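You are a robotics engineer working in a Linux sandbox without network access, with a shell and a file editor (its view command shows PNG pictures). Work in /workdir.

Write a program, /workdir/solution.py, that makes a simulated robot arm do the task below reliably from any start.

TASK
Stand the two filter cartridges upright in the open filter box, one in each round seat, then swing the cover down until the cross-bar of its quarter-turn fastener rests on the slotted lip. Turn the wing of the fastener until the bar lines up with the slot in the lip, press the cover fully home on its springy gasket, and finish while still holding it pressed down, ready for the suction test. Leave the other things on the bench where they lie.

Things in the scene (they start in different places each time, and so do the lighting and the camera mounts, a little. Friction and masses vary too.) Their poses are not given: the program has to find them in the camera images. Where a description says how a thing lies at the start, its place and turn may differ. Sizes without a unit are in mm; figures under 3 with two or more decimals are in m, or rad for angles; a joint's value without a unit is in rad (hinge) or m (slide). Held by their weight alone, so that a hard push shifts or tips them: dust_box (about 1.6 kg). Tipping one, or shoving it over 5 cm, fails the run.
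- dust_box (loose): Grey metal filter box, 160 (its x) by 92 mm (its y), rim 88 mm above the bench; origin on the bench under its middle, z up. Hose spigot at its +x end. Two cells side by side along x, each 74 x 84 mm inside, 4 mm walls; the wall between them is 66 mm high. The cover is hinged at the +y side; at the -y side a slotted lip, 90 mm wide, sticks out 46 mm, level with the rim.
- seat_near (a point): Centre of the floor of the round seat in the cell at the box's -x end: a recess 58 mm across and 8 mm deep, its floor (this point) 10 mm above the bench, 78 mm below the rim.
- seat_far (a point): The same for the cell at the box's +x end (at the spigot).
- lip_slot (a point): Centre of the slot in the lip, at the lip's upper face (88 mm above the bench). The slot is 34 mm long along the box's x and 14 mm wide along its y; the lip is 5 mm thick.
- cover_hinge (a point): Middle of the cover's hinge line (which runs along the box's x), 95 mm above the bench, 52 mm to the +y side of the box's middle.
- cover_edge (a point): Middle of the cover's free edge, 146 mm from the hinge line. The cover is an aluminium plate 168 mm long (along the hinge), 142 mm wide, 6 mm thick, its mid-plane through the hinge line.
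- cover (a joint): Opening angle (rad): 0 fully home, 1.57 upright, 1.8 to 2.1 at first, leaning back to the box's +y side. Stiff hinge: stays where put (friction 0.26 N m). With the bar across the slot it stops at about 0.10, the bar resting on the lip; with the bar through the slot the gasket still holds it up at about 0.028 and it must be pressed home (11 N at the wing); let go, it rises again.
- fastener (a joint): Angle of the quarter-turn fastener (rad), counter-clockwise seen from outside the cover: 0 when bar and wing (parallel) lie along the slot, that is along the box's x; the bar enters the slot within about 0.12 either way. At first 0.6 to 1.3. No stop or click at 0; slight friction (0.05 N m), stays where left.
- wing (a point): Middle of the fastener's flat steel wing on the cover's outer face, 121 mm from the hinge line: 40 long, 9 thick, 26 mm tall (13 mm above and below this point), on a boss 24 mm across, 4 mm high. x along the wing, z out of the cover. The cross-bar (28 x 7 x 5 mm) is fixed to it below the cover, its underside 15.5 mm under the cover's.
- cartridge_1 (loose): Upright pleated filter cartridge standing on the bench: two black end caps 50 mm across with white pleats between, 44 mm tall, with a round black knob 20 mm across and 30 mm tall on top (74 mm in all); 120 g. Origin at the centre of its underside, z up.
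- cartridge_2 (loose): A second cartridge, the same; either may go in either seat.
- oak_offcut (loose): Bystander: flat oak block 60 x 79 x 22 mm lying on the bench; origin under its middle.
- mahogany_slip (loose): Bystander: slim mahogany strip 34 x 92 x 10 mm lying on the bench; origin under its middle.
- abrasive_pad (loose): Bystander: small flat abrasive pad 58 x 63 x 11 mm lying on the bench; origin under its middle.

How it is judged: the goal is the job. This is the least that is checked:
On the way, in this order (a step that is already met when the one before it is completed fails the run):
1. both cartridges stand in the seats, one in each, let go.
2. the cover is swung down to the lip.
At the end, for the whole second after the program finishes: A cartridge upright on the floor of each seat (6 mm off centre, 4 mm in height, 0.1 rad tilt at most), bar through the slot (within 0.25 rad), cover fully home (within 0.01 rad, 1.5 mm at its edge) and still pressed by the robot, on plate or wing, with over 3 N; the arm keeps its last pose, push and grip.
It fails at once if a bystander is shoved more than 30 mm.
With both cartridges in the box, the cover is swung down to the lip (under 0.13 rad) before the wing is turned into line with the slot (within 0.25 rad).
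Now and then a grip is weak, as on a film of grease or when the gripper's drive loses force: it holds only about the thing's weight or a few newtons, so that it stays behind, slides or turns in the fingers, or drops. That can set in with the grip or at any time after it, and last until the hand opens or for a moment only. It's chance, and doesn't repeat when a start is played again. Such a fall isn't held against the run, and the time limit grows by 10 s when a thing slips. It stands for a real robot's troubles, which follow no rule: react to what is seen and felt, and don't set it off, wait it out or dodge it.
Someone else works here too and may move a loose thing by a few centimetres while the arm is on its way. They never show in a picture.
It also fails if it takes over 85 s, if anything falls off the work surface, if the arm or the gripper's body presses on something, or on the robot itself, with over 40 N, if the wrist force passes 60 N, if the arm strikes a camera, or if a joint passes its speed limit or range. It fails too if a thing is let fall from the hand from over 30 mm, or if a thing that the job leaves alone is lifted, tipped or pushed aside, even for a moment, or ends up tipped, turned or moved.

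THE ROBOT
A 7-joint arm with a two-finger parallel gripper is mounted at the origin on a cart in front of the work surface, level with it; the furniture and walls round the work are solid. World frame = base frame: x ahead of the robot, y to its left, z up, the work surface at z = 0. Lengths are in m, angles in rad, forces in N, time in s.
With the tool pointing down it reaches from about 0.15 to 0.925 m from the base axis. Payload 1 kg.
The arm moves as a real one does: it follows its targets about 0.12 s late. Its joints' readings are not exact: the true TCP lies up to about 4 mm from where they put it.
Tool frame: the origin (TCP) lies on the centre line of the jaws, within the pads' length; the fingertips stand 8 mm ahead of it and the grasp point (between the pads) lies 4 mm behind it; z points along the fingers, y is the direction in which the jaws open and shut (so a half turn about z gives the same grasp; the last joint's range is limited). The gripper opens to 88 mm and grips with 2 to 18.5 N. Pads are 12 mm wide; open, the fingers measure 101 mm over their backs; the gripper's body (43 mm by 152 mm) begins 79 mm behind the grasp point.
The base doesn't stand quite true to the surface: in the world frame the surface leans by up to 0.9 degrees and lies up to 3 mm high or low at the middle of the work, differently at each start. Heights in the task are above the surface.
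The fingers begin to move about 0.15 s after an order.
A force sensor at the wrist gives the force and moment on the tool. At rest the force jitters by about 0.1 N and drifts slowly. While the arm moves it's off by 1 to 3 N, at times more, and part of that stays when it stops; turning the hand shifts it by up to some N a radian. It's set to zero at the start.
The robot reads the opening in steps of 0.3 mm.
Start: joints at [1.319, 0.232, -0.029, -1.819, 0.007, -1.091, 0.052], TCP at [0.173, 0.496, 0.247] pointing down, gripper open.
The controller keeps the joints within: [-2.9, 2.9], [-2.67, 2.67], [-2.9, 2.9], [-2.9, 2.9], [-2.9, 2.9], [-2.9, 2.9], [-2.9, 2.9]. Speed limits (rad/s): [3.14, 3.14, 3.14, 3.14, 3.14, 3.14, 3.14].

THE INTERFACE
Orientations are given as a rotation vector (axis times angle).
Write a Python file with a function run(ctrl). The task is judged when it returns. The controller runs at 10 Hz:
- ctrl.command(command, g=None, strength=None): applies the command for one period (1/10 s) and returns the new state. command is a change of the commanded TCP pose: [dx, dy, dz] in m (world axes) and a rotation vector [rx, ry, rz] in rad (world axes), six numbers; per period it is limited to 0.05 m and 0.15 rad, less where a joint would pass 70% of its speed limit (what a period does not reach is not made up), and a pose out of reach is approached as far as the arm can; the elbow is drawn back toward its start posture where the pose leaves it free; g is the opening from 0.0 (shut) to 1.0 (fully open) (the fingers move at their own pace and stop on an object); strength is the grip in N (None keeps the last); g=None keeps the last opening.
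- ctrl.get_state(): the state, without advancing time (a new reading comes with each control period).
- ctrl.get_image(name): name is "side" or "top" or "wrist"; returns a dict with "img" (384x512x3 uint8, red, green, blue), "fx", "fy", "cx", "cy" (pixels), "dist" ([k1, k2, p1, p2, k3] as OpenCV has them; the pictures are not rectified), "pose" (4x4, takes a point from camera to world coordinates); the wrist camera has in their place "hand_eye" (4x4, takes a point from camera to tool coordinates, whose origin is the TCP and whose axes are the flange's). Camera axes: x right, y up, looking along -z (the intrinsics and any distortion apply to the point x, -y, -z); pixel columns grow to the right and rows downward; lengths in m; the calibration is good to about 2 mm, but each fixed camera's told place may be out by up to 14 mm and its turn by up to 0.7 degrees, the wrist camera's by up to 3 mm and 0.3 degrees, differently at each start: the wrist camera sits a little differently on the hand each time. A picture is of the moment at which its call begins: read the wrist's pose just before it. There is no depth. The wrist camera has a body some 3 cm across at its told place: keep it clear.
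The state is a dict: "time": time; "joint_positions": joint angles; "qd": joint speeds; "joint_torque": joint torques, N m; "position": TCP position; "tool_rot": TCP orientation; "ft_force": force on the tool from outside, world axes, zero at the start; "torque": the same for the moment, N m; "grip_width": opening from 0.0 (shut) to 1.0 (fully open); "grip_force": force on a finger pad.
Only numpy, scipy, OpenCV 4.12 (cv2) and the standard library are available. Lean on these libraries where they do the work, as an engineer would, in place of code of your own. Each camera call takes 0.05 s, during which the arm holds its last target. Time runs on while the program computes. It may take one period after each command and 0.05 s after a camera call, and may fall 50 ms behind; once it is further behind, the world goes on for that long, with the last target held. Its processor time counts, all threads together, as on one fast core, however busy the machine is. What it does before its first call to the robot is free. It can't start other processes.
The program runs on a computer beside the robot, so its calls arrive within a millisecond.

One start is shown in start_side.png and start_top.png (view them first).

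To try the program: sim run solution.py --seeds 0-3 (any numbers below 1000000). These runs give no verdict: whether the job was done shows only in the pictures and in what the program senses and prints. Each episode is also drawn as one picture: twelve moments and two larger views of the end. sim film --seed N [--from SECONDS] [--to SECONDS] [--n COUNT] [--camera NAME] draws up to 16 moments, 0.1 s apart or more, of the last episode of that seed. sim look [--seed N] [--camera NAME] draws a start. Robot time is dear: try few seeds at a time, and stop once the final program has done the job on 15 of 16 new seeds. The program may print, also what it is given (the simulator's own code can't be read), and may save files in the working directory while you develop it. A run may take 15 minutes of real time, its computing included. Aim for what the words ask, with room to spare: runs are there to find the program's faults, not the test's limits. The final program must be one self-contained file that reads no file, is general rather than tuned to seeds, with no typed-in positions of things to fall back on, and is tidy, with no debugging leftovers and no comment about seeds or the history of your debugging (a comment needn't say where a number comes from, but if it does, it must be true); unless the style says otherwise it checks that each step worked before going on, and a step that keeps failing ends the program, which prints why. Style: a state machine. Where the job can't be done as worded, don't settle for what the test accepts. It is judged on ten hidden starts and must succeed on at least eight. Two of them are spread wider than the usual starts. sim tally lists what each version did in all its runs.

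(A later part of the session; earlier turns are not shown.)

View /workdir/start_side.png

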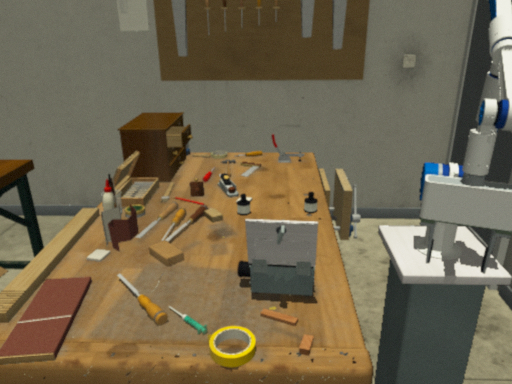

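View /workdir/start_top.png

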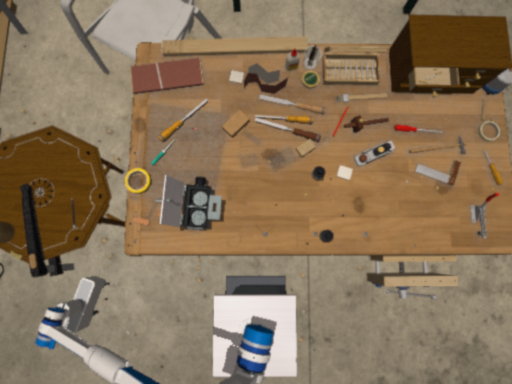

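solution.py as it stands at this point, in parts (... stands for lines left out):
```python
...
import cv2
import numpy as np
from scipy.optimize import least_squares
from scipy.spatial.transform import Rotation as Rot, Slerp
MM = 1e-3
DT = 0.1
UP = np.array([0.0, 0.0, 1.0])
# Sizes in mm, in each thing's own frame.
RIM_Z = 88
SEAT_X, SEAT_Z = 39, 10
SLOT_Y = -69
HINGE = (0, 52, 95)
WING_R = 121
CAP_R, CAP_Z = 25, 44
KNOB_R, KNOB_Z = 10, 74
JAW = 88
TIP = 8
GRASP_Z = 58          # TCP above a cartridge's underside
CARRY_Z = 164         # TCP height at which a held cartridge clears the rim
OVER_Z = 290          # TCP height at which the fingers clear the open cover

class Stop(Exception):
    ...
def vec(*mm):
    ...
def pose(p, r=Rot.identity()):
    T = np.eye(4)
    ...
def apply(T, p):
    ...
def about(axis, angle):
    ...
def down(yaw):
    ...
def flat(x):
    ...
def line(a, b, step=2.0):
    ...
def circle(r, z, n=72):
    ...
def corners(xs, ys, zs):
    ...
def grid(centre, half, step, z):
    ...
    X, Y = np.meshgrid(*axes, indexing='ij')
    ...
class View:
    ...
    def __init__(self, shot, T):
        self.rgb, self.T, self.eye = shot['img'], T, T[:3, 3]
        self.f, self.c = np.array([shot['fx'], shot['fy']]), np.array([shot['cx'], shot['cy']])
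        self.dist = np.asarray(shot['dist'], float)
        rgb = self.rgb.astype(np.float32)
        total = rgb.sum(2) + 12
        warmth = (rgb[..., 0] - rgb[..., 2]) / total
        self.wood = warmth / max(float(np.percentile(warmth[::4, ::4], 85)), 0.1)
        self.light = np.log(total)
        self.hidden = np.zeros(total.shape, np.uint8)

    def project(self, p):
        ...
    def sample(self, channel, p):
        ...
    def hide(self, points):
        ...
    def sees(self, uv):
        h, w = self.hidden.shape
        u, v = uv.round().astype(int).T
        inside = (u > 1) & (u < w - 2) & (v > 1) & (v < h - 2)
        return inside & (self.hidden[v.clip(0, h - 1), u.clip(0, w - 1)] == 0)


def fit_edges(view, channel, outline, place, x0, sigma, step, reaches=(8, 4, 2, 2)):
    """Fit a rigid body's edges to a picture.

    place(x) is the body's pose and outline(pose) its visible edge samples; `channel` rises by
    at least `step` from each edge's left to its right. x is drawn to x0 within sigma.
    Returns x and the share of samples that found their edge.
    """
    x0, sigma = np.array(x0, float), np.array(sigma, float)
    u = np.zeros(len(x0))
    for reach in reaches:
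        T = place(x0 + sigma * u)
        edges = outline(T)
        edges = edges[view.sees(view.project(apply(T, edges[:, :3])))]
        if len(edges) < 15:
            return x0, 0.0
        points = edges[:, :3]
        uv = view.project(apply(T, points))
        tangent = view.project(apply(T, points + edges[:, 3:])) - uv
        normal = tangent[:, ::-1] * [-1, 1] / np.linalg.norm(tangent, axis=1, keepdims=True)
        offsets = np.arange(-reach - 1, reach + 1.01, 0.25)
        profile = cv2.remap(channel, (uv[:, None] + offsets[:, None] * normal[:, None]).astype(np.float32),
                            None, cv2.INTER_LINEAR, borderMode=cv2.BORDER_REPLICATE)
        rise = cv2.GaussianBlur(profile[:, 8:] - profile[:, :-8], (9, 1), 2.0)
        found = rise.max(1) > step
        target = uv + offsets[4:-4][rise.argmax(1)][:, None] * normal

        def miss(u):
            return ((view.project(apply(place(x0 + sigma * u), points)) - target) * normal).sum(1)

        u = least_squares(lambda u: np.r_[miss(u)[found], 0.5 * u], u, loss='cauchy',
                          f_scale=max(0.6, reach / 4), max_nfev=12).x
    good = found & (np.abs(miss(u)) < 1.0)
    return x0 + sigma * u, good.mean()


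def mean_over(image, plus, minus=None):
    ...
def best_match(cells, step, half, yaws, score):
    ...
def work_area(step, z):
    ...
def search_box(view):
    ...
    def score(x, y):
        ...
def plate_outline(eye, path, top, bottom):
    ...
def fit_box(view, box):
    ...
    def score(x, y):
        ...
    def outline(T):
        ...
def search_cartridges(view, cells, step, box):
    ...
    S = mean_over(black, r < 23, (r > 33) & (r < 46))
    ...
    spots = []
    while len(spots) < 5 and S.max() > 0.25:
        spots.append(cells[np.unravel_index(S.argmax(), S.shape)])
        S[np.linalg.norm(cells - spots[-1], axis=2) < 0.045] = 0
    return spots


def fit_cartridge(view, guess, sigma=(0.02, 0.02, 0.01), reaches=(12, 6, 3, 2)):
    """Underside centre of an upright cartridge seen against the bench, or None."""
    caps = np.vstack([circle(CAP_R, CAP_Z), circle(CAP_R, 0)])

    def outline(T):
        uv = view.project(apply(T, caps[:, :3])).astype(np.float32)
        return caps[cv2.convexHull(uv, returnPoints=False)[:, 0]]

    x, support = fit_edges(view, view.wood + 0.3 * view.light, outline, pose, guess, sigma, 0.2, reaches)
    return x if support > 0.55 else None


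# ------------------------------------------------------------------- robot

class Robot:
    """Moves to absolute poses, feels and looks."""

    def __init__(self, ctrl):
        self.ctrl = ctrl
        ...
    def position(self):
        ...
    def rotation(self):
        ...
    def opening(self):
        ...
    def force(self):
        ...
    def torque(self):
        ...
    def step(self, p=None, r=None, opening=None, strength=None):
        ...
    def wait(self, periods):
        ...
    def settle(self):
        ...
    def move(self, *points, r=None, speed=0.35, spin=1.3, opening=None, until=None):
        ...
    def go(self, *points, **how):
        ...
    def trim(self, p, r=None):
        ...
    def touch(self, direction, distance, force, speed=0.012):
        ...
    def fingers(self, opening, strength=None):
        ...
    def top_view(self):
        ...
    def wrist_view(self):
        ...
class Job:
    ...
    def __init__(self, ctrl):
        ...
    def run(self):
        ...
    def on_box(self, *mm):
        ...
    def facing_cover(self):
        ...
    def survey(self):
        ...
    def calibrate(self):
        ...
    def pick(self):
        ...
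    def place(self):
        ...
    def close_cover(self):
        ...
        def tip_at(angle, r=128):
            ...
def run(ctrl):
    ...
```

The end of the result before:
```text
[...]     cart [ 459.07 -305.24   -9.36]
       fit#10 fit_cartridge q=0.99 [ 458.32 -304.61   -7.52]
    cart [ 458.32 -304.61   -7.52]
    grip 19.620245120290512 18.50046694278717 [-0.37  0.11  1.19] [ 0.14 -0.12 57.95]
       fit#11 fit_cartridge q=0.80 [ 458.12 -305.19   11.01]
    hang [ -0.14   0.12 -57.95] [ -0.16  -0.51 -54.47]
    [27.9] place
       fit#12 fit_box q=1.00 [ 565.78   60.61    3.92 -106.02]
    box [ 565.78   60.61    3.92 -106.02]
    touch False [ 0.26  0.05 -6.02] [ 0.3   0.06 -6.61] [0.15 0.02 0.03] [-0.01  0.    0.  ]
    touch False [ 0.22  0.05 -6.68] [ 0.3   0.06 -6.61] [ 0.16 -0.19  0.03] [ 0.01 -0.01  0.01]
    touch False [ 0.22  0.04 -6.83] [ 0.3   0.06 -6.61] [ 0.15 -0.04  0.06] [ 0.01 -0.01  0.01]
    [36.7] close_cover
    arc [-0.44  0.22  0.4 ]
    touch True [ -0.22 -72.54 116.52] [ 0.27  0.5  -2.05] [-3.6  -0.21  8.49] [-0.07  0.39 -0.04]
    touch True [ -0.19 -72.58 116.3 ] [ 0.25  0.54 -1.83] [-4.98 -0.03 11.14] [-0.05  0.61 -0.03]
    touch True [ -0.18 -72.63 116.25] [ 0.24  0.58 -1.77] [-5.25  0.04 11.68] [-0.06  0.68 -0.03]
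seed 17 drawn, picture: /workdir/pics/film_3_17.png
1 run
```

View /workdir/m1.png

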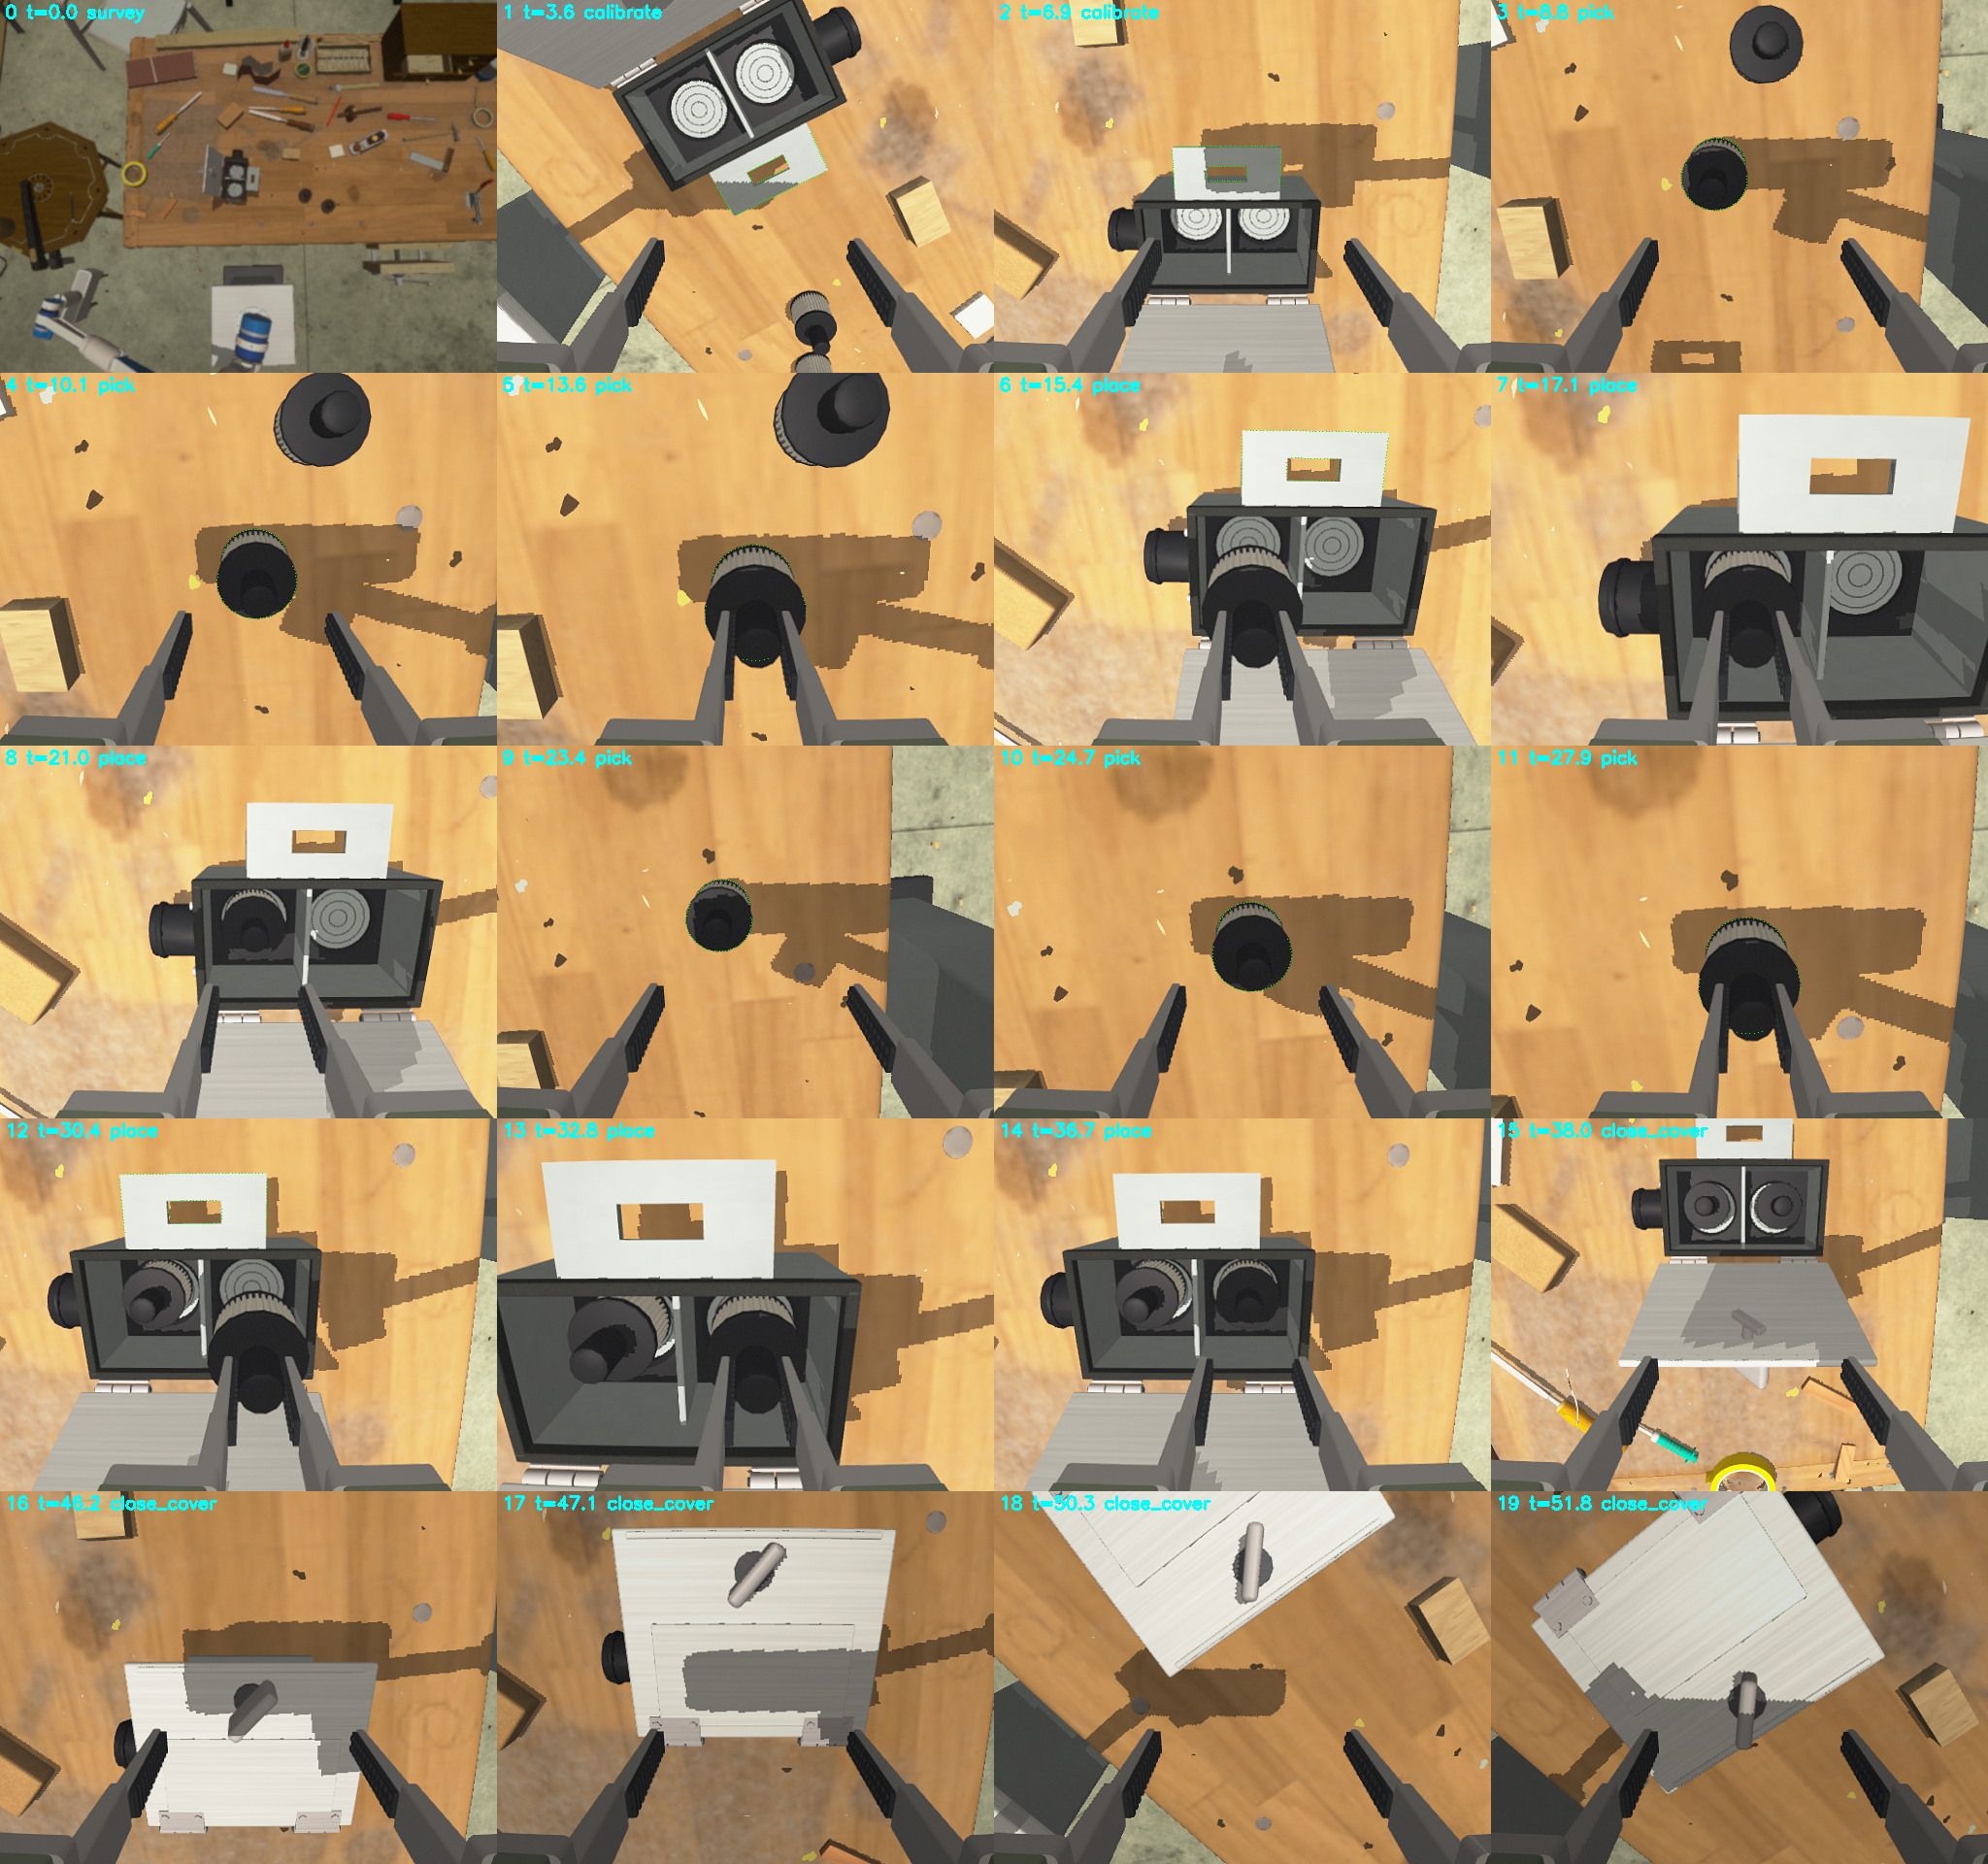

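```bash
cd /workdir; python3 -c "
import pickle,cv2,numpy as np
R=pickle.load(open('dev/d/r17.pkl','rb'))
def c(i,x,y,w=130,S=5):
    im=cv2.resize(R['shots'][i][2]['img'][...,::-1],None,fx=S,fy=S,interpolation=cv2.INTER_NEAREST)
    for k,uv,q,_ in R['fits']:
        if k==i:
            for p in uv: cv2.circle(im,((p+.5)*S).astype(int),1,(0,255,0),-1)
    return im[y*S:(y+w)*S,x*S:(x+w)*S]
cv2.imwrite('m1.png',np.vstack([np.hstack([c(4,200,145),c(5,200,170),c(6,200,160)]),np.hstack([c(17,200,20),c(18,200,10),c(19,200,160)])]))"
```

View /workdir/m1.png

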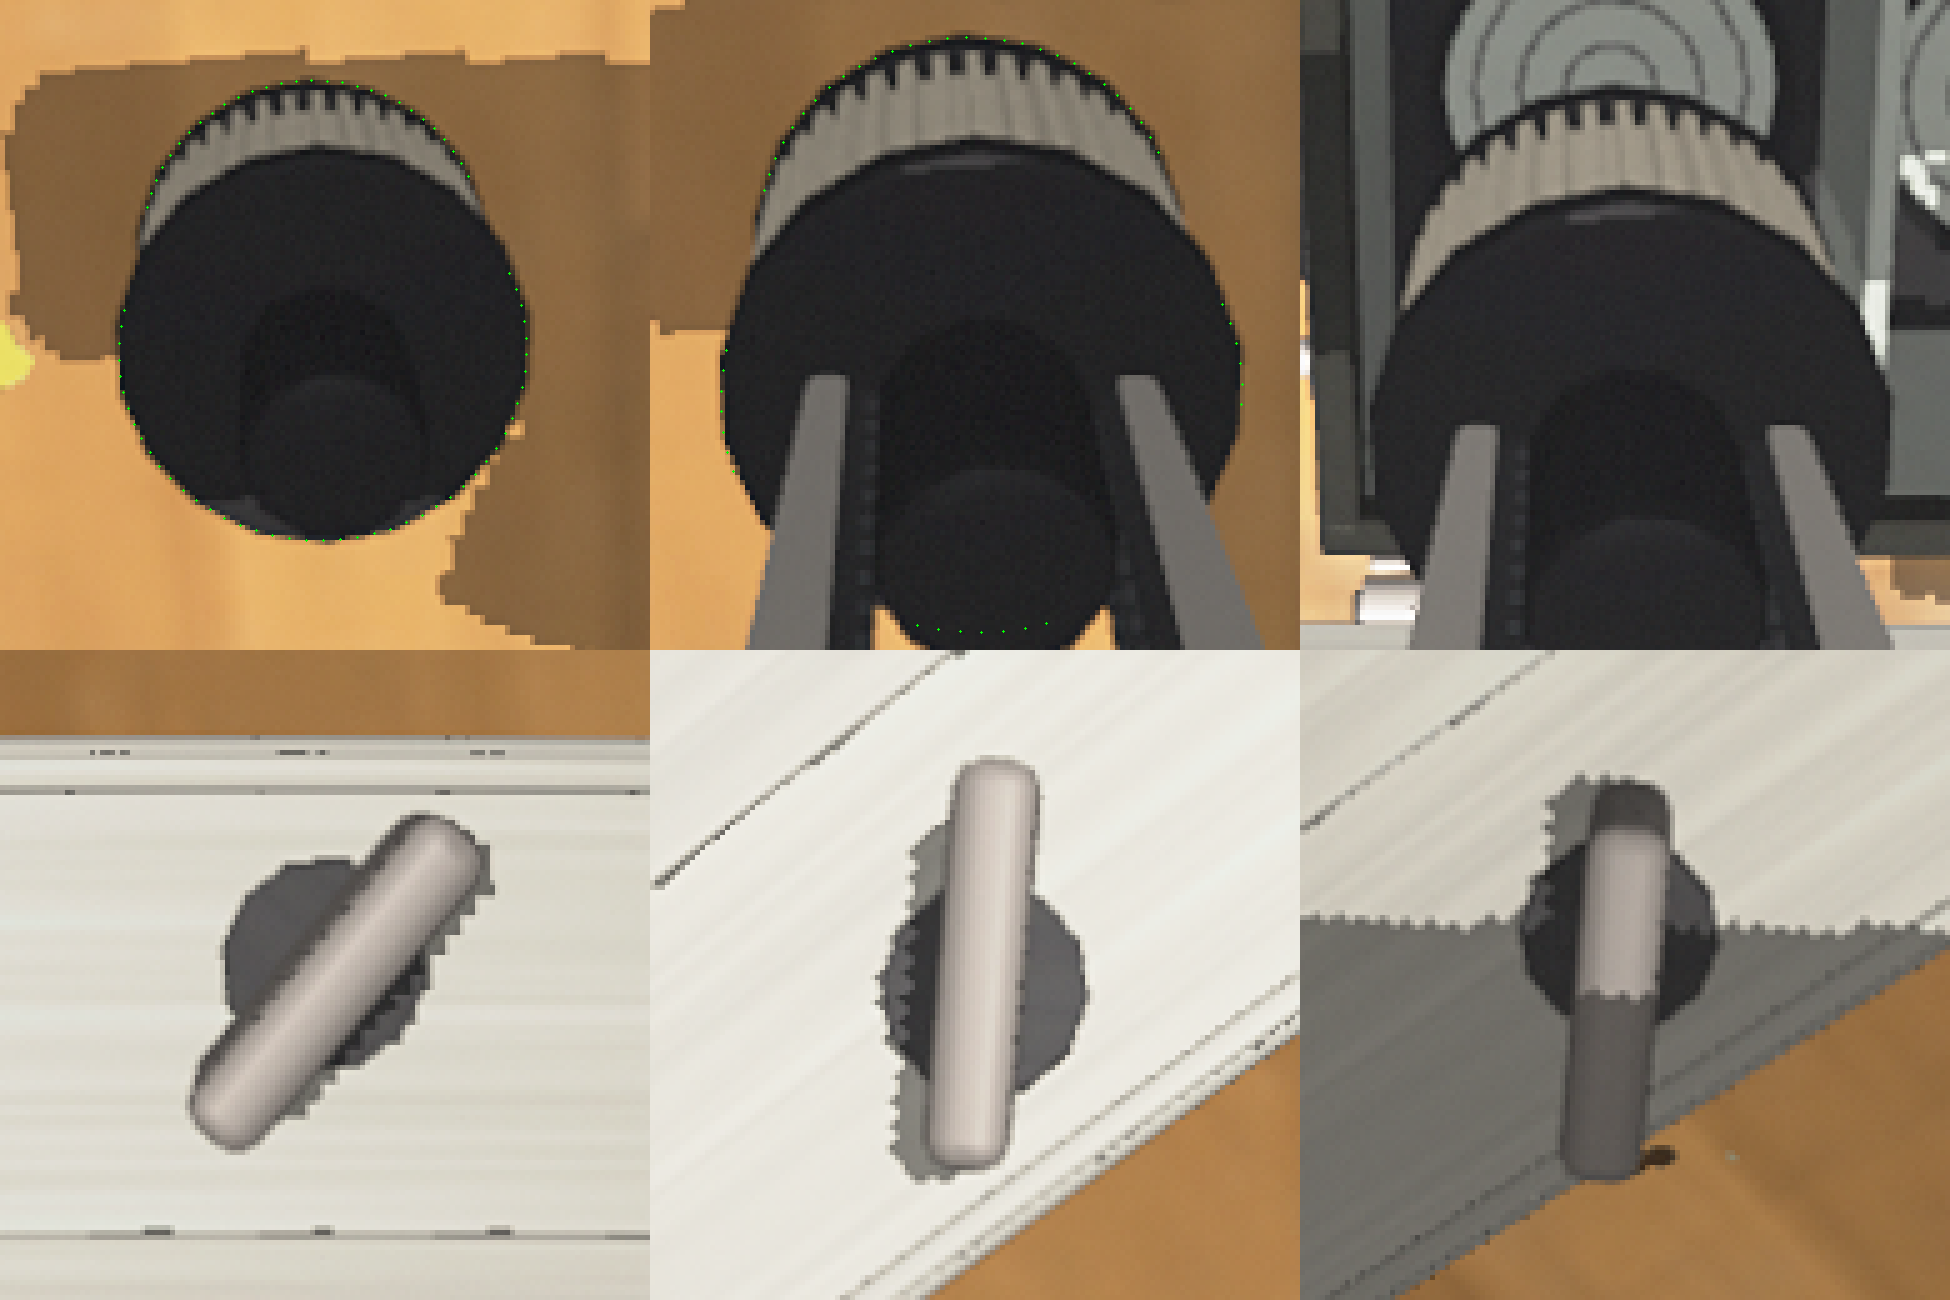

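```bash
cd /workdir; python3 - <<'E'
import pickle,numpy as np
np.set_printoptions(precision=1,suppress=True,linewidth=170)
R=pickle.load(open('dev/d/r17.pkl','rb'))
for c,g,s in R['log']:
    if 10<s['time']<13.7 or 39.5<s['time']<45.5: print(f"{s['time']:.2f}",c[:3]*1e3,g,s['position']*1e3,s['ft_force'],round(s['grip_width']*88,1),round(s['grip_force'],1),round(abs(s['qd']).max(),3))
E
```

```text
10.10 [0. 0. 0.] None [ 503.7 -214.5   96.8] [ 0.1 -0.8  0. ] 63.8 0.0 0.046
10.25 [-0.4  0.3  0.9] None [ 503.5 -214.4   96.9] [ 0.3 -0.7 -0. ] 63.8 0.0 0.028
10.35 [-0.4  0.3  0.9] None [ 503.4 -214.3   97.6] [-0.1 -0.8  0.3] 63.8 0.0 0.036
10.45 [0. 0. 0.] None [ 503.  -214.    98.4] [ 0.2 -0.7 -0.2] 63.8 0.0 0.039
10.55 [0. 0. 0.] None [ 502.8 -213.9   98.6] [ 0.3 -0.9  0.1] 63.8 0.0 0.039
10.65 [0. 0. 0.] None [ 502.7 -213.9   98.6] [ 0.2 -0.8  0. ] 63.8 0.0 0.038
10.75 [0. 0. 0.] None [ 502.7 -213.8   98.6] [ 0.2 -0.8  0.1] 63.8 0.0 0.036
10.85 [0. 0. 0.] None [ 502.6 -213.8   98.5] [ 0.1 -0.9 -0. ] 63.8 0.0 0.034
10.95 [0. 0. 0.] None [ 502.6 -213.8   98.5] [ 0.1 -0.8  0. ] 63.8 0.0 0.034
11.05 [0. 0. 0.] None [ 502.5 -213.8   98.5] [ 0.2 -0.9 -0.1] 63.8 0.0 0.033
11.15 [0. 0. 0.] None [ 502.5 -213.8   98.6] [ 0.3 -0.8 -0. ] 63.8 0.0 0.033
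11.25 [ 0.  -0.  -4.7] 0.5681818181818182 [ 502.8 -213.9   98.2] [ 0.1 -0.8  0.1] 63.8 0.0 0.055
11.35 [ 0.1 -0.  -9.4] 0.5681818181818182 [ 503.4 -214.1   95.1] [ 0.4 -1.4  0.1] 59.9 0.0 0.142
11.45 [ 0.1 -0.  -9.4] 0.5681818181818182 [ 503.2 -214.    86.7] [-0.1 -1.   0.5] 51.2 0.0 0.18
11.55 [ 0.1 -0.  -9.4] 0.5681818181818182 [ 502.8 -213.9   76.6] [-0.1 -0.5  0.1] 50.2 0.0 0.193
11.65 [ 0.1 -0.  -9.4] 0.5681818181818182 [ 502.8 -213.9   66.9] [-0.5 -1.8  0.7] 49.9 0.0 0.192
11.75 [ 0.  -0.  -4.7] 0.5681818181818182 [ 502.6 -213.8   58. ] [ 0.1 -0.4 -0. ] 49.9 0.0 0.14
11.85 [0. 0. 0.] None [ 502.5 -213.8   52.7] [ 0.5 -0.9 -0.1] 49.9 0.0 0.058
11.95 [0. 0. 0.] None [ 502.8 -213.9   51.6] [ 0.2 -0.6  0.1] 49.9 0.0 0.02
12.05 [0. 0. 0.] None [ 503.  -214.    51.5] [ 0.4 -0.9  0.3] 49.9 0.0 0.021
12.15 [0. 0. 0.] None [ 502.9 -214.    51.3] [ 0.3 -0.8  0.2] 49.9 0.0 0.02
12.25 [0. 0. 0.] None [ 502.9 -213.9   51.1] [ 0.4 -0.7  0.2] 49.9 0.0 0.019
12.35 [0. 0. 0.] None [ 502.8 -213.9   50.9] [ 0.3 -0.9  0.3] 49.9 0.0 0.018
12.45 [0. 0. 0.] None [ 502.8 -213.9   51.1] [ 0.3 -0.8  0.1] 49.9 0.0 0.019
12.55 [0. 0. 0.] None [ 502.9 -213.9   51.4] [ 0.  -0.6  0.1] 49.9 0.0 0.016
12.65 [0. 0. 0.] 0.0 [ 502.9 -213.9   51.5] [ 0.2 -0.8  0.3] 49.9 0.0 0.017
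12.75 [0. 0. 0.] None [ 503.  -213.9   51.6] [ 0.3 -0.8  0.3] 45.9 0.0 0.016
12.85 [0. 0. 0.] None [ 503.  -213.9   51.6] [ 0.3 -0.7  0.2] 29.9 0.0 0.015
12.95 [0. 0. 0.] None [ 503.  -213.9   51.6] [ 0.3 -0.6  0.1] 19.6 18.5 0.015
13.05 [0. 0. 0.] None [ 503.  -214.    51.6] [ 0.2 -0.6  0.2] 19.6 18.5 0.014
13.15 [0.  0.  3.8] None [ 502.9 -213.9   51.9] [ 0.4 -0.8 -0.8] 19.6 18.5 0.037
13.25 [0.  0.  7.5] None [ 501.9 -213.5   54.7] [ 0.2 -1.  -0.8] 19.6 18.5 0.112
13.35 [0.  0.  3.8] None [ 501.5 -213.4   60.6] [ 0.2 -0.6 -1.2] 19.6 18.5 0.101
13.45 [0. 0. 0.] None [ 502.6 -213.8   65.4] [ 0.3 -0.6 -0.4] 19.6 18.5 0.042
13.55 [0. 0. 0.] None [ 502.8 -213.9   66.6] [ 0.1 -0.6 -0.7] 19.6 18.5 0.012
39.60 [-1.  -7.8  0.2] None [581.1 210.3 208.2] [ 0.2 -0.7 -0.7] 88.1 0.0 0.12
39.70 [-1.  -7.8  0.2] None [580.4 202.  208.9] [ 0.1 -1.  -0.1] 88.1 0.0 0.127
39.80 [-0.9 -7.3  1.8] None [579.5 193.8 209.6] [ 0.4 -0.2  0.5] 88.1 0.0 0.125
39.90 [-0.7 -6.7  3.8] None [578.9 186.3 211.4] [ 0.1  0.1 -0.3] 88.1 0.0 0.12
40.00 [-0.7 -6.8  3.9] None [578.2 179.4 214.8] [ 0.3 -0.4 -0. ] 88.1 0.0 0.116
40.10 [-0.7 -7.   3.4] None [577.6 172.7 218.8] [ 0.  -1.  -0.2] 88.1 0.0 0.118
40.20 [-0.8 -7.2  3.1] None [576.8 165.7 222.3] [ 0.1  0.2 -0.3] 88.1 0.0 0.12
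40.30 [-0.8 -7.4  2.6] None [575.9 159.5 225.1] [ 1.3  1.1 -1.9] 88.1 0.9 0.114
40.40 [-0.8 -7.5  2.2] None [575.  153.  227.5] [ 1.   1.3 -1.4] 88.1 1.0 0.127
40.50 [-0.8 -7.6  1.7] None [574.1 144.9 229.7] [ 1.   1.4 -1.5] 88.1 0.9 0.131
40.60 [-0.8 -7.7  1.1] None [573.2 136.9 231.5] [ 0.9  1.1 -1.8] 88.1 1.0 0.133
40.70 [-0.8 -7.8  0.7] None [572.4 128.9 232.7] [ 1.1  1.5 -1.8] 88.1 1.0 0.134
40.80 [-0.8 -7.8  0.2] None [571.6 121.  233.6] [ 0.8  1.7 -1.8] 88.1 1.1 0.138
40.90 [-0.8 -7.8 -0.2] None [570.7 113.3 234. ] [ 1.4  2.2 -2. ] 88.1 1.1 0.137
41.00 [-0.8 -7.8 -0.7] None [569.9 105.4 233.8] [ 0.7  1.4 -1.7] 88.1 1.0 0.139
41.10 [-0.8 -7.7 -1.3] None [569.2  97.5 233.2] [ 0.3  2.  -1.6] 88.1 1.0 0.139
41.20 [-0.8 -7.6 -1.7] None [568.4  89.7 232.1] [ 1.   1.8 -0.9] 88.1 0.9 0.137
41.30 [-0.8 -7.5 -2.2] None [567.7  82.  230.6] [0.5 1.6 0.3] 88.1 0.9 0.137
41.40 [-0.8 -7.4 -2.6] None [567.   74.4 228.5] [ 0.5  1.5 -1. ] 88.1 0.8 0.134
41.50 [-0.8 -7.2 -3.1] None [566.3  67.  226. ] [ 0.5  1.9 -0.3] 88.1 0.8 0.129
41.60 [-0.7 -7.  -3.5] None [565.5  59.7 223.3] [ 1.1  1.7 -0.1] 88.1 0.7 0.129
41.70 [-0.7 -6.8 -3.9] None [564.8  52.7 220.5] [ 0.2  2.1 -0.3] 88.1 0.7 0.125
41.80 [-0.7 -6.5 -4.3] None [564.1  45.9 216.8] [0.7 1.4 0.5] 88.1 0.7 0.123
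41.90 [-0.7 -6.3 -4.7] None [563.5  39.3 212.2] [ 1.   1.4 -0.3] 88.1 0.6 0.119
42.00 [-0.6 -5.9 -5.1] None [562.9  33.  207.2] [ 1.   0.9 -0. ] 88.1 0.6 0.114
42.10 [-0.6 -5.6 -5.5] None [562.2  27.  202. ] [1.  1.4 0.5] 88.1 0.6 0.118
42.20 [-0.6 -5.3 -5.8] None [561.6  21.3 196.4] [1.5 1.1 0.3] 88.1 0.5 0.125
42.30 [-0.5 -4.9 -6.1] None [560.9  16.  190.6] [1.7 0.3 0.3] 88.1 0.5 0.127
42.40 [-0.5 -4.6 -6.4] None [560.3  11.1 184.4] [1.4 0.4 0.6] 88.1 0.5 0.135
42.50 [-0.4 -4.1 -6.7] None [559.8   6.5 178. ] [1.2 0.7 0.8] 88.1 0.4 0.14
42.60 [-0.4 -3.7 -6.9] None [559.3   2.4 171.4] [1.  0.8 1. ] 88.1 0.4 0.147
42.70 [-0.4 -3.3 -7.1] None [558.9  -1.3 164.5] [0.6 0.4 0.9] 88.1 0.4 0.149
42.80 [-0.3 -2.8 -7.3] None [558.5  -4.6 157.4] [ 0.8 -0.   0.5] 88.1 0.4 0.152
42.90 [-0.3 -2.4 -7.5] None [558.1  -7.7 150.1] [0.8 0.2 1.3] 88.1 0.4 0.155
43.00 [-0.1 -1.2 -3.7] None [557.5 -10.4 143.1] [ 0.9 -0.2  1. ] 88.1 0.3 0.117
43.10 [0. 0. 0.] None [557.1 -12.2 138.9] [0.7 0.  0.8] 88.1 0.3 0.044
43.20 [0. 0. 0.] None [557.1 -12.5 138. ] [ 0.1 -0.2  0.7] 88.1 0.3 0.015
43.30 [ 0.   0.  -0.6] None [557.2 -12.5 137.8] [-0.  -0.8  0.9] 88.1 0.3 0.012
43.40 [ 0.   0.  -1.2] None [557.5 -12.2 137.6] [-0.1 -0.6  1.1] 88.1 0.3 0.02
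43.50 [ 0.   0.  -1.2] None [557.7 -12.  136.7] [-0.  -0.9  0.8] 88.1 0.3 0.024
43.60 [ 0.   0.  -1.2] None [557.8 -11.8 135.5] [-0.1 -1.2  0.8] 88.1 0.3 0.025
43.70 [ 0.   0.  -1.2] None [557.9 -11.6 134.3] [ 0.1 -1.1  0.9] 88.1 0.3 0.026
43.80 [ 0.   0.  -1.2] None [557.9 -11.5 133. ] [ 0.2 -0.9  0.9] 88.1 0.3 0.024
43.90 [ 0.   0.  -1.2] None [557.9 -11.4 131.9] [ 0.4 -0.9  1. ] 88.1 0.3 0.024
44.00 [ 0.   0.  -1.2] None [557.9 -11.3 130.7] [ 0.4 -1.1  1. ] 88.1 0.3 0.025
44.10 [ 0.   0.  -1.2] None [557.8 -11.3 129.5] [ 0.6 -1.3  1.1] 88.1 0.3 0.024
44.20 [ 0.   0.  -1.2] None [557.8 -11.3 128.4] [ 0.5 -1.1  1. ] 88.1 0.3 0.024
44.30 [ 0.   0.  -1.2] None [557.8 -11.3 127.2] [ 0.5 -1.5  1. ] 88.1 0.3 0.022
44.40 [ 0.   0.  -1.2] None [557.8 -11.3 126. ] [ 0.3 -1.   0.9] 88.1 0.3 0.024
44.50 [ 0.   0.  -1.2] None [557.7 -11.3 124.9] [ 0.3 -1.3  1. ] 88.1 0.3 0.024
44.60 [ 0.   0.  -1.2] None [557.7 -11.3 123.7] [ 0.3 -0.9  0.8] 88.1 0.3 0.024
44.70 [ 0.   0.  -1.2] None [557.7 -11.3 122.6] [ 0.2 -1.   0.7] 88.1 0.3 0.024
44.80 [ 0.   0.  -1.2] None [557.7 -11.3 121.4] [ 0.1 -1.3  1. ] 88.1 0.4 0.025
44.90 [ 0.   0.  -1.2] None [557.8 -11.4 120.8] [-1.3 -1.1  4.5] 88.1 2.2 0.014
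45.00 [ 0.   0.  -1.2] None [557.9 -11.5 120.4] [-3.1 -0.7  8.7] 88.1 4.3 0.011
45.10 [0. 0. 0.] None [557.9 -11.5 120.2] [-4.5 -0.5 11.4] 88.1 5.5 0.005
45.20 [0. 0. 0.] None [557.9 -11.6 120.2] [-4.7 -0.4 11.9] 88.1 5.8 0.004
45.30 [0. 0. 0.] None [557.9 -11.6 120.1] [-4.8 -0.5 12.1] 88.1 5.9 0.004
45.40 [0.  0.  5.8] None [557.9 -11.6 120.2] [-3.4 -0.7 10.4] 88.1 5.1 0.012
```

```bash
cd /workdir; python3 - <<'E'
s=open('solution.py').read()
old=s[s.index("        profile = cv2.remap(channel"):s.index("        def miss(u):")]
new='''        probes = (uv[:, None] + offsets[:, None] * normal[:, None]).astype(np.float32)
        rise = slope(channel, probes)
        found = rise.max(1) > step
        # The channel picks the edge; the plain colours, which blend linearly, place it.
        index = np.arange(rise.shape[1])
        near = np.abs(index - rise.argmax(1)[:, None]) <= 4
        sharp = np.linalg.norm(slope(view.rgb, probes), axis=2)
        target = uv + offsets[4:-4][(sharp * near).argmax(1)][:, None] * normal

'''
s=s.replace(old,new)
s=s.replace('''def fit_edges(''','''def slope(image, probes):
    """Change of the image over two pixels, along rows of probes a quarter pixel apart."""
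    profile = cv2.remap(image, probes, None, cv2.INTER_LINEAR, borderMode=cv2.BORDER_REPLICATE)
    return cv2.GaussianBlur(profile[:, 8:] - profile[:, :-8], (9, 1), 2.0)


def fit_edges(''')
s=s.replace('''        self.rgb, self.T, self.eye = shot['img'], T, T[:3, 3]''','''        self.T, self.eye = T, T[:3, 3]''')
s=s.replace("        rgb = self.rgb.astype(np.float32)\n","        self.rgb = rgb = shot['img'].astype(np.float32)\n")
old=s[s.index("def fit_cartridge("):s.index("# ------------------------------------------------------------------- robot")]
new='''def fit_cartridge(view, guess, reaches=(12, 6, 3, 2)):
    """Underside centre of an upright cartridge seen against the bench, or None."""
    caps = np.vstack([circle(CAP_R - 0.2, CAP_Z - 1), circle(CAP_R - 0.2, 1)])
    knob = circle(KNOB_R + 0.5, KNOB_Z)

    def outline(T):
        uv = view.project(apply(T, np.vstack([caps, knob])[:, :3])).astype(np.float32)
        hull = cv2.convexHull(uv, returnPoints=False)[:, 0]
        return caps[hull[hull < len(caps)]]

    x, support = fit_edges(view, view.wood + 0.3 * view.light, outline, pose, guess,
                           (0.02, 0.02, 0.01), 0.2, reaches)
    return x if support > 0.55 else None


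def fit_collar(view, guess, sigma, reaches):
    """Underside centre of an upright cartridge from the line between its top cap and its pleats.

    This needs no background, so it also works in the hand and in the box. None if not seen.
    """
    collar = circle(CAP_R - 0.2, PLEATS_Z, 120)

    def outline(T):
        toward = (view.eye - T[:3, 3])[:2]
        return collar[collar[:, :2] @ toward > 0.6 * CAP_R * MM * np.linalg.norm(toward)]

    x, support = fit_edges(view, view.light, outline, pose, guess, sigma, 0.35, reaches)
    return x if support > 0.6 else None


def cover_pose(x):
    """Pose of the cover from the box's (x, y, z, yaw) and its opening angle; origin on the hinge."""
    return flat(x) @ pose(vec(*HINGE), about('x', -x[4]))


def fit_cover(view, box):
    """The box's (x, y, z, yaw) and the opening angle of its lowered cover, or None."""
    step, middle = 3 * MM, vec(0, -23, 105)
    centre = apply(flat(box), middle)
    cells = grid(centre[:2], (0.16, 0.16), step, centre[2])
    wood = view.sample(view.wood, cells).clip(0, 1)

    def score(x, y):
        plate = (abs(x) < 84) & (abs(y) < 71)
        return mean_over(wood, (abs(x) < 96) & (abs(y) < 83) & ~plate, plate & ((abs(x) > 72) | (abs(y) > 59)))

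    def outline(T):
        return plate_outline(apply(np.linalg.inv(T), view.eye),
                             [(-84, -4), (-84, -146), (84, -146), (84, -4), (-84, -4)], 2.5, -2.5)

    _, p, yaw = best_match(cells, step, 0.126, box[3] + np.arange(-0.36, 0.37, 0.06), score)
    x, support = fit_edges(view, view.wood, outline, cover_pose,
                           [*(p - about('z', yaw).apply(middle)), yaw, ON_LIP],
                           [0.02, 0.02, 0.01, 0.2, 0.1], 0.2, (16, 8, 4, 2, 2))
    return x if support > 0.45 else None


def wing_angle(view, cover):
    """Angle of the wing: the turn at which two long edges flank its top."""
    pitch = 0.5
    along, across = np.meshgrid(np.arange(-17, 17.1, 1.0), np.arange(-9, 9.1, pitch), indexing='ij')
    angles = np.arange(-1.2, 1.94, 0.02)
    scores = []
    for a in angles:
        c, s = np.cos(a), np.sin(a)
        p = np.dstack([along * c - across * s, along * s + across * c - WING_R, np.full_like(along, 30)])
        patch = view.sample(view.light, apply(cover, p * MM))
        edge = np.abs(patch[1:-1, 2:] - patch[1:-1, :-2]) - np.abs(patch[2:, 1:-1] - patch[:-2, 1:-1]) / 2
        edge = np.sqrt(edge.clip(0, 0.6)).mean(0)
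        gap = round(8.5 / pitch)
        scores.append(np.sqrt(edge[gap:] * edge[:-gap]).max())
    return angles[np.argmax(scores)], max(scores), np.median(scores)


'''
s=s.replace(old,new)
s=s.replace("KNOB_R, KNOB_Z","PLEATS_Z = 39\nON_LIP = 0.10\nKNOB_R, KNOB_Z")
open('solution.py','w').write(s)
E
cat > dev/off.py <<'E'
import sys,pickle,time;sys.path.insert(0,'/workdir')
import solution as S
from solution import *
np.set_printoptions(precision=2,suppress=True,linewidth=170)
FITS=[]
_fe=S.fit_edges
def fe(view,channel,outline,place,*a,**k):
    x,q=_fe(view,channel,outline,place,*a,**k);T=place(x);uv=view.project(apply(T,outline(T)[:,:3]))
    FITS.append((view,uv[view.sees(uv)],q));return x,q
S.fit_edges=fe
def load(tag): return pickle.load(open(f'/workdir/dev/d/r{tag}.pkl','rb'))
def view(R,i):
    n,st,im,j=R['shots'][i]
    class C:
        def get_state(s): return st
        def get_image(s,n): return im
    r=Robot(C());r.eye_shift=j['shift']
    return (r.wrist_view() if n=='wrist' else r.top_view()),r,j['box']
def crop(v,uv,S=4,pad=15,dots=True):
    im=cv2.resize(v.rgb[...,::-1].astype(np.uint8),None,fx=S,fy=S,interpolation=cv2.INTER_CUBIC)
    if dots:
        for p in uv: cv2.circle(im,((p+.5)*S).astype(int),2,(0,255,0),-1)
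    lo=np.maximum(uv.min(0)-pad,0).astype(int)*S;hi=(uv.max(0)+pad).astype(int)*S
    return im[lo[1]:hi[1],lo[0]:hi[0]]
def tile(ims,cols,size=(400,400)):
    o=[]
    for im in ims:
        f=min(size[0]/im.shape[1],size[1]/im.shape[0]);r=cv2.resize(im,None,fx=f,fy=f,interpolation=cv2.INTER_AREA)
        c=np.zeros((size[1],size[0],3),np.uint8);c[:r.shape[0],:r.shape[1]]=r[:size[1],:size[0]];o.append(c)
    while len(o)%cols:o.append(o[0]*0)
    cv2.imwrite('/workdir/m1.png',np.vstack([np.hstack(o[i:i+cols]) for i in range(0,len(o),cols)]))
E
cat > dev/t4.py <<'E'
from off import *
R=load(17);ims=[]
for i in (1,2,6,7,8,12,13,14):
    v,r,b=view(R,i);x=fit_box(v,b);print(i,x/MM,FITS[-1][2])
for k,uv,q,x in R['fits']:
    if len(x)==3:
        v,r,b=view(R,k);c=fit_cartridge(v,x);print(k,c/MM,(c-r.position)/MM,FITS[-1][2])
        d=fit_collar(v,c,(.0001,.0001,.01),(6,3,2));print('   collar',(d-c)/MM,FITS[-1][2])
for i in (5,6,7,11,12,13):
    v,r,b=view(R,i);d=fit_collar(v,r.position-UP*.052,(.001,.001,.01),(16,6,3,2));print(i,'hang',(d-r.position)/MM,FITS[-1][2]);ims.append(crop(*FITS[-1][:2],pad=30))
for i,x in ((8,39),(14,-39),(14,39)):
    v,r,b=view(R,i);g=apply(flat(b),vec(x,0,10));d=fit_collar(v,g,(.005,.005,.0002),(8,4,2));print(i,'seat',(d-g)/MM,FITS[-1][2]);ims.append(crop(*FITS[-1][:2],pad=30))
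for i in (16,17,18,19):
    v,r,b=view(R,i);t=time.time();x=fit_cover(v,b);print(i,None if x is None else x/MM,FITS[-1][2],time.time()-t);ims.append(crop(*FITS[-1][:2]))
    if x is not None: print(wing_angle(v,cover_pose(x)),time.time()-t)
tile(ims,4)
E
python3 dev/t4.py
```

View /workdir/m1.png

```text
1 [ 566.59   63.14    3.1  -106.33] 0.9487179487179487
2 [568.02  59.66   3.55 -93.79] 0.7435897435897436
6 [ 566.21   61.78    3.68 -107.21] 1.0
7 [ 566.35   61.57    3.24 -105.82] 0.9316239316239316
8 [ 566.17   61.77    3.67 -106.34] 1.0
12 [ 565.88   60.62    3.74 -106.6 ] 0.9572649572649573
13 [ 566.15   60.37    3.05 -107.56] 0.8632478632478633
14 [ 565.92   60.72    3.84 -106.54] 0.9658119658119658
3 [ 502.96 -216.03   -1.7 ] [  21.92   -9.15 -145.79] 0.972972972972973
   collar [ 0.04 -0.01 -1.03] 0.9714285714285714
4 [ 502.78 -215.51   -1.84] [ -0.93  -1.05 -98.66] 0.9838709677419355
   collar [-0.03  0.   -0.86] 1.0
5 [ 502.63 -215.67   14.3 ] [ -0.17  -1.81 -52.27] 0.9767441860465116
   collar [-0.01  0.   -1.17] 1.0
9 [ 458.39 -306.85   -2.94] [  22.4   -12.63 -146.7 ] 0.9864864864864865
   collar [ 0.07 -0.02 -1.08] 0.9428571428571428
10 [ 458.28 -306.35   -2.63] [ -1.6   -0.59 -99.36] 0.9838709677419355
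   collar [-0.01 -0.   -0.61] 1.0
11 [ 458.1  -306.48   13.26] [ -0.17  -1.81 -52.22] 0.9767441860465116
   collar [-0.02 -0.   -1.04] 1.0
5 hang [ -0.2   -1.64 -54.01] 1.0
6 hang [ -0.16  -1.46 -54.63] 1.0
7 hang [ -0.19  -1.8  -53.57] 1.0
11 hang [ -0.23  -1.43 -54.43] 1.0
12 hang [ -0.21  -1.77 -53.43] 1.0
13 hang [ -0.21  -1.73 -53.54] 1.0
8 seat [-0.13 -2.18 -0.01] 1.0
14 seat [-0.26 -2.18 -0.01] 1.0
14 seat [ 0.75 -2.47  0.  ] 1.0
16 [ 567.86   58.09    7.18 -116.65   57.64] 0.5194805194805194 0.051885366439819336
(np.float64(0.8600000000000019), np.float32(0.49171513), np.float32(0.09561355)) 0.08025789260864258
17 [ 565.71   61.27    2.97 -104.77   84.9 ] 0.8419117647058824 0.043442487716674805
(np.float64(0.9000000000000019), np.float32(0.59347713), np.float32(0.11332882)) 0.07230663299560547
18 [ 568.4    59.74    3.31 -105.46   89.05] 1.0 0.039556026458740234
(np.float64(0.9000000000000019), np.float32(0.5941079), np.float32(0.13324744)) 0.0690922737121582
19 [ 566.93   60.51    2.92 -106.53   91.9 ] 0.8273092369477911 0.04350638389587402
(np.float64(0.8600000000000019), np.float32(0.58542943), np.float32(0.13275474)) 0.07500863075256348
```

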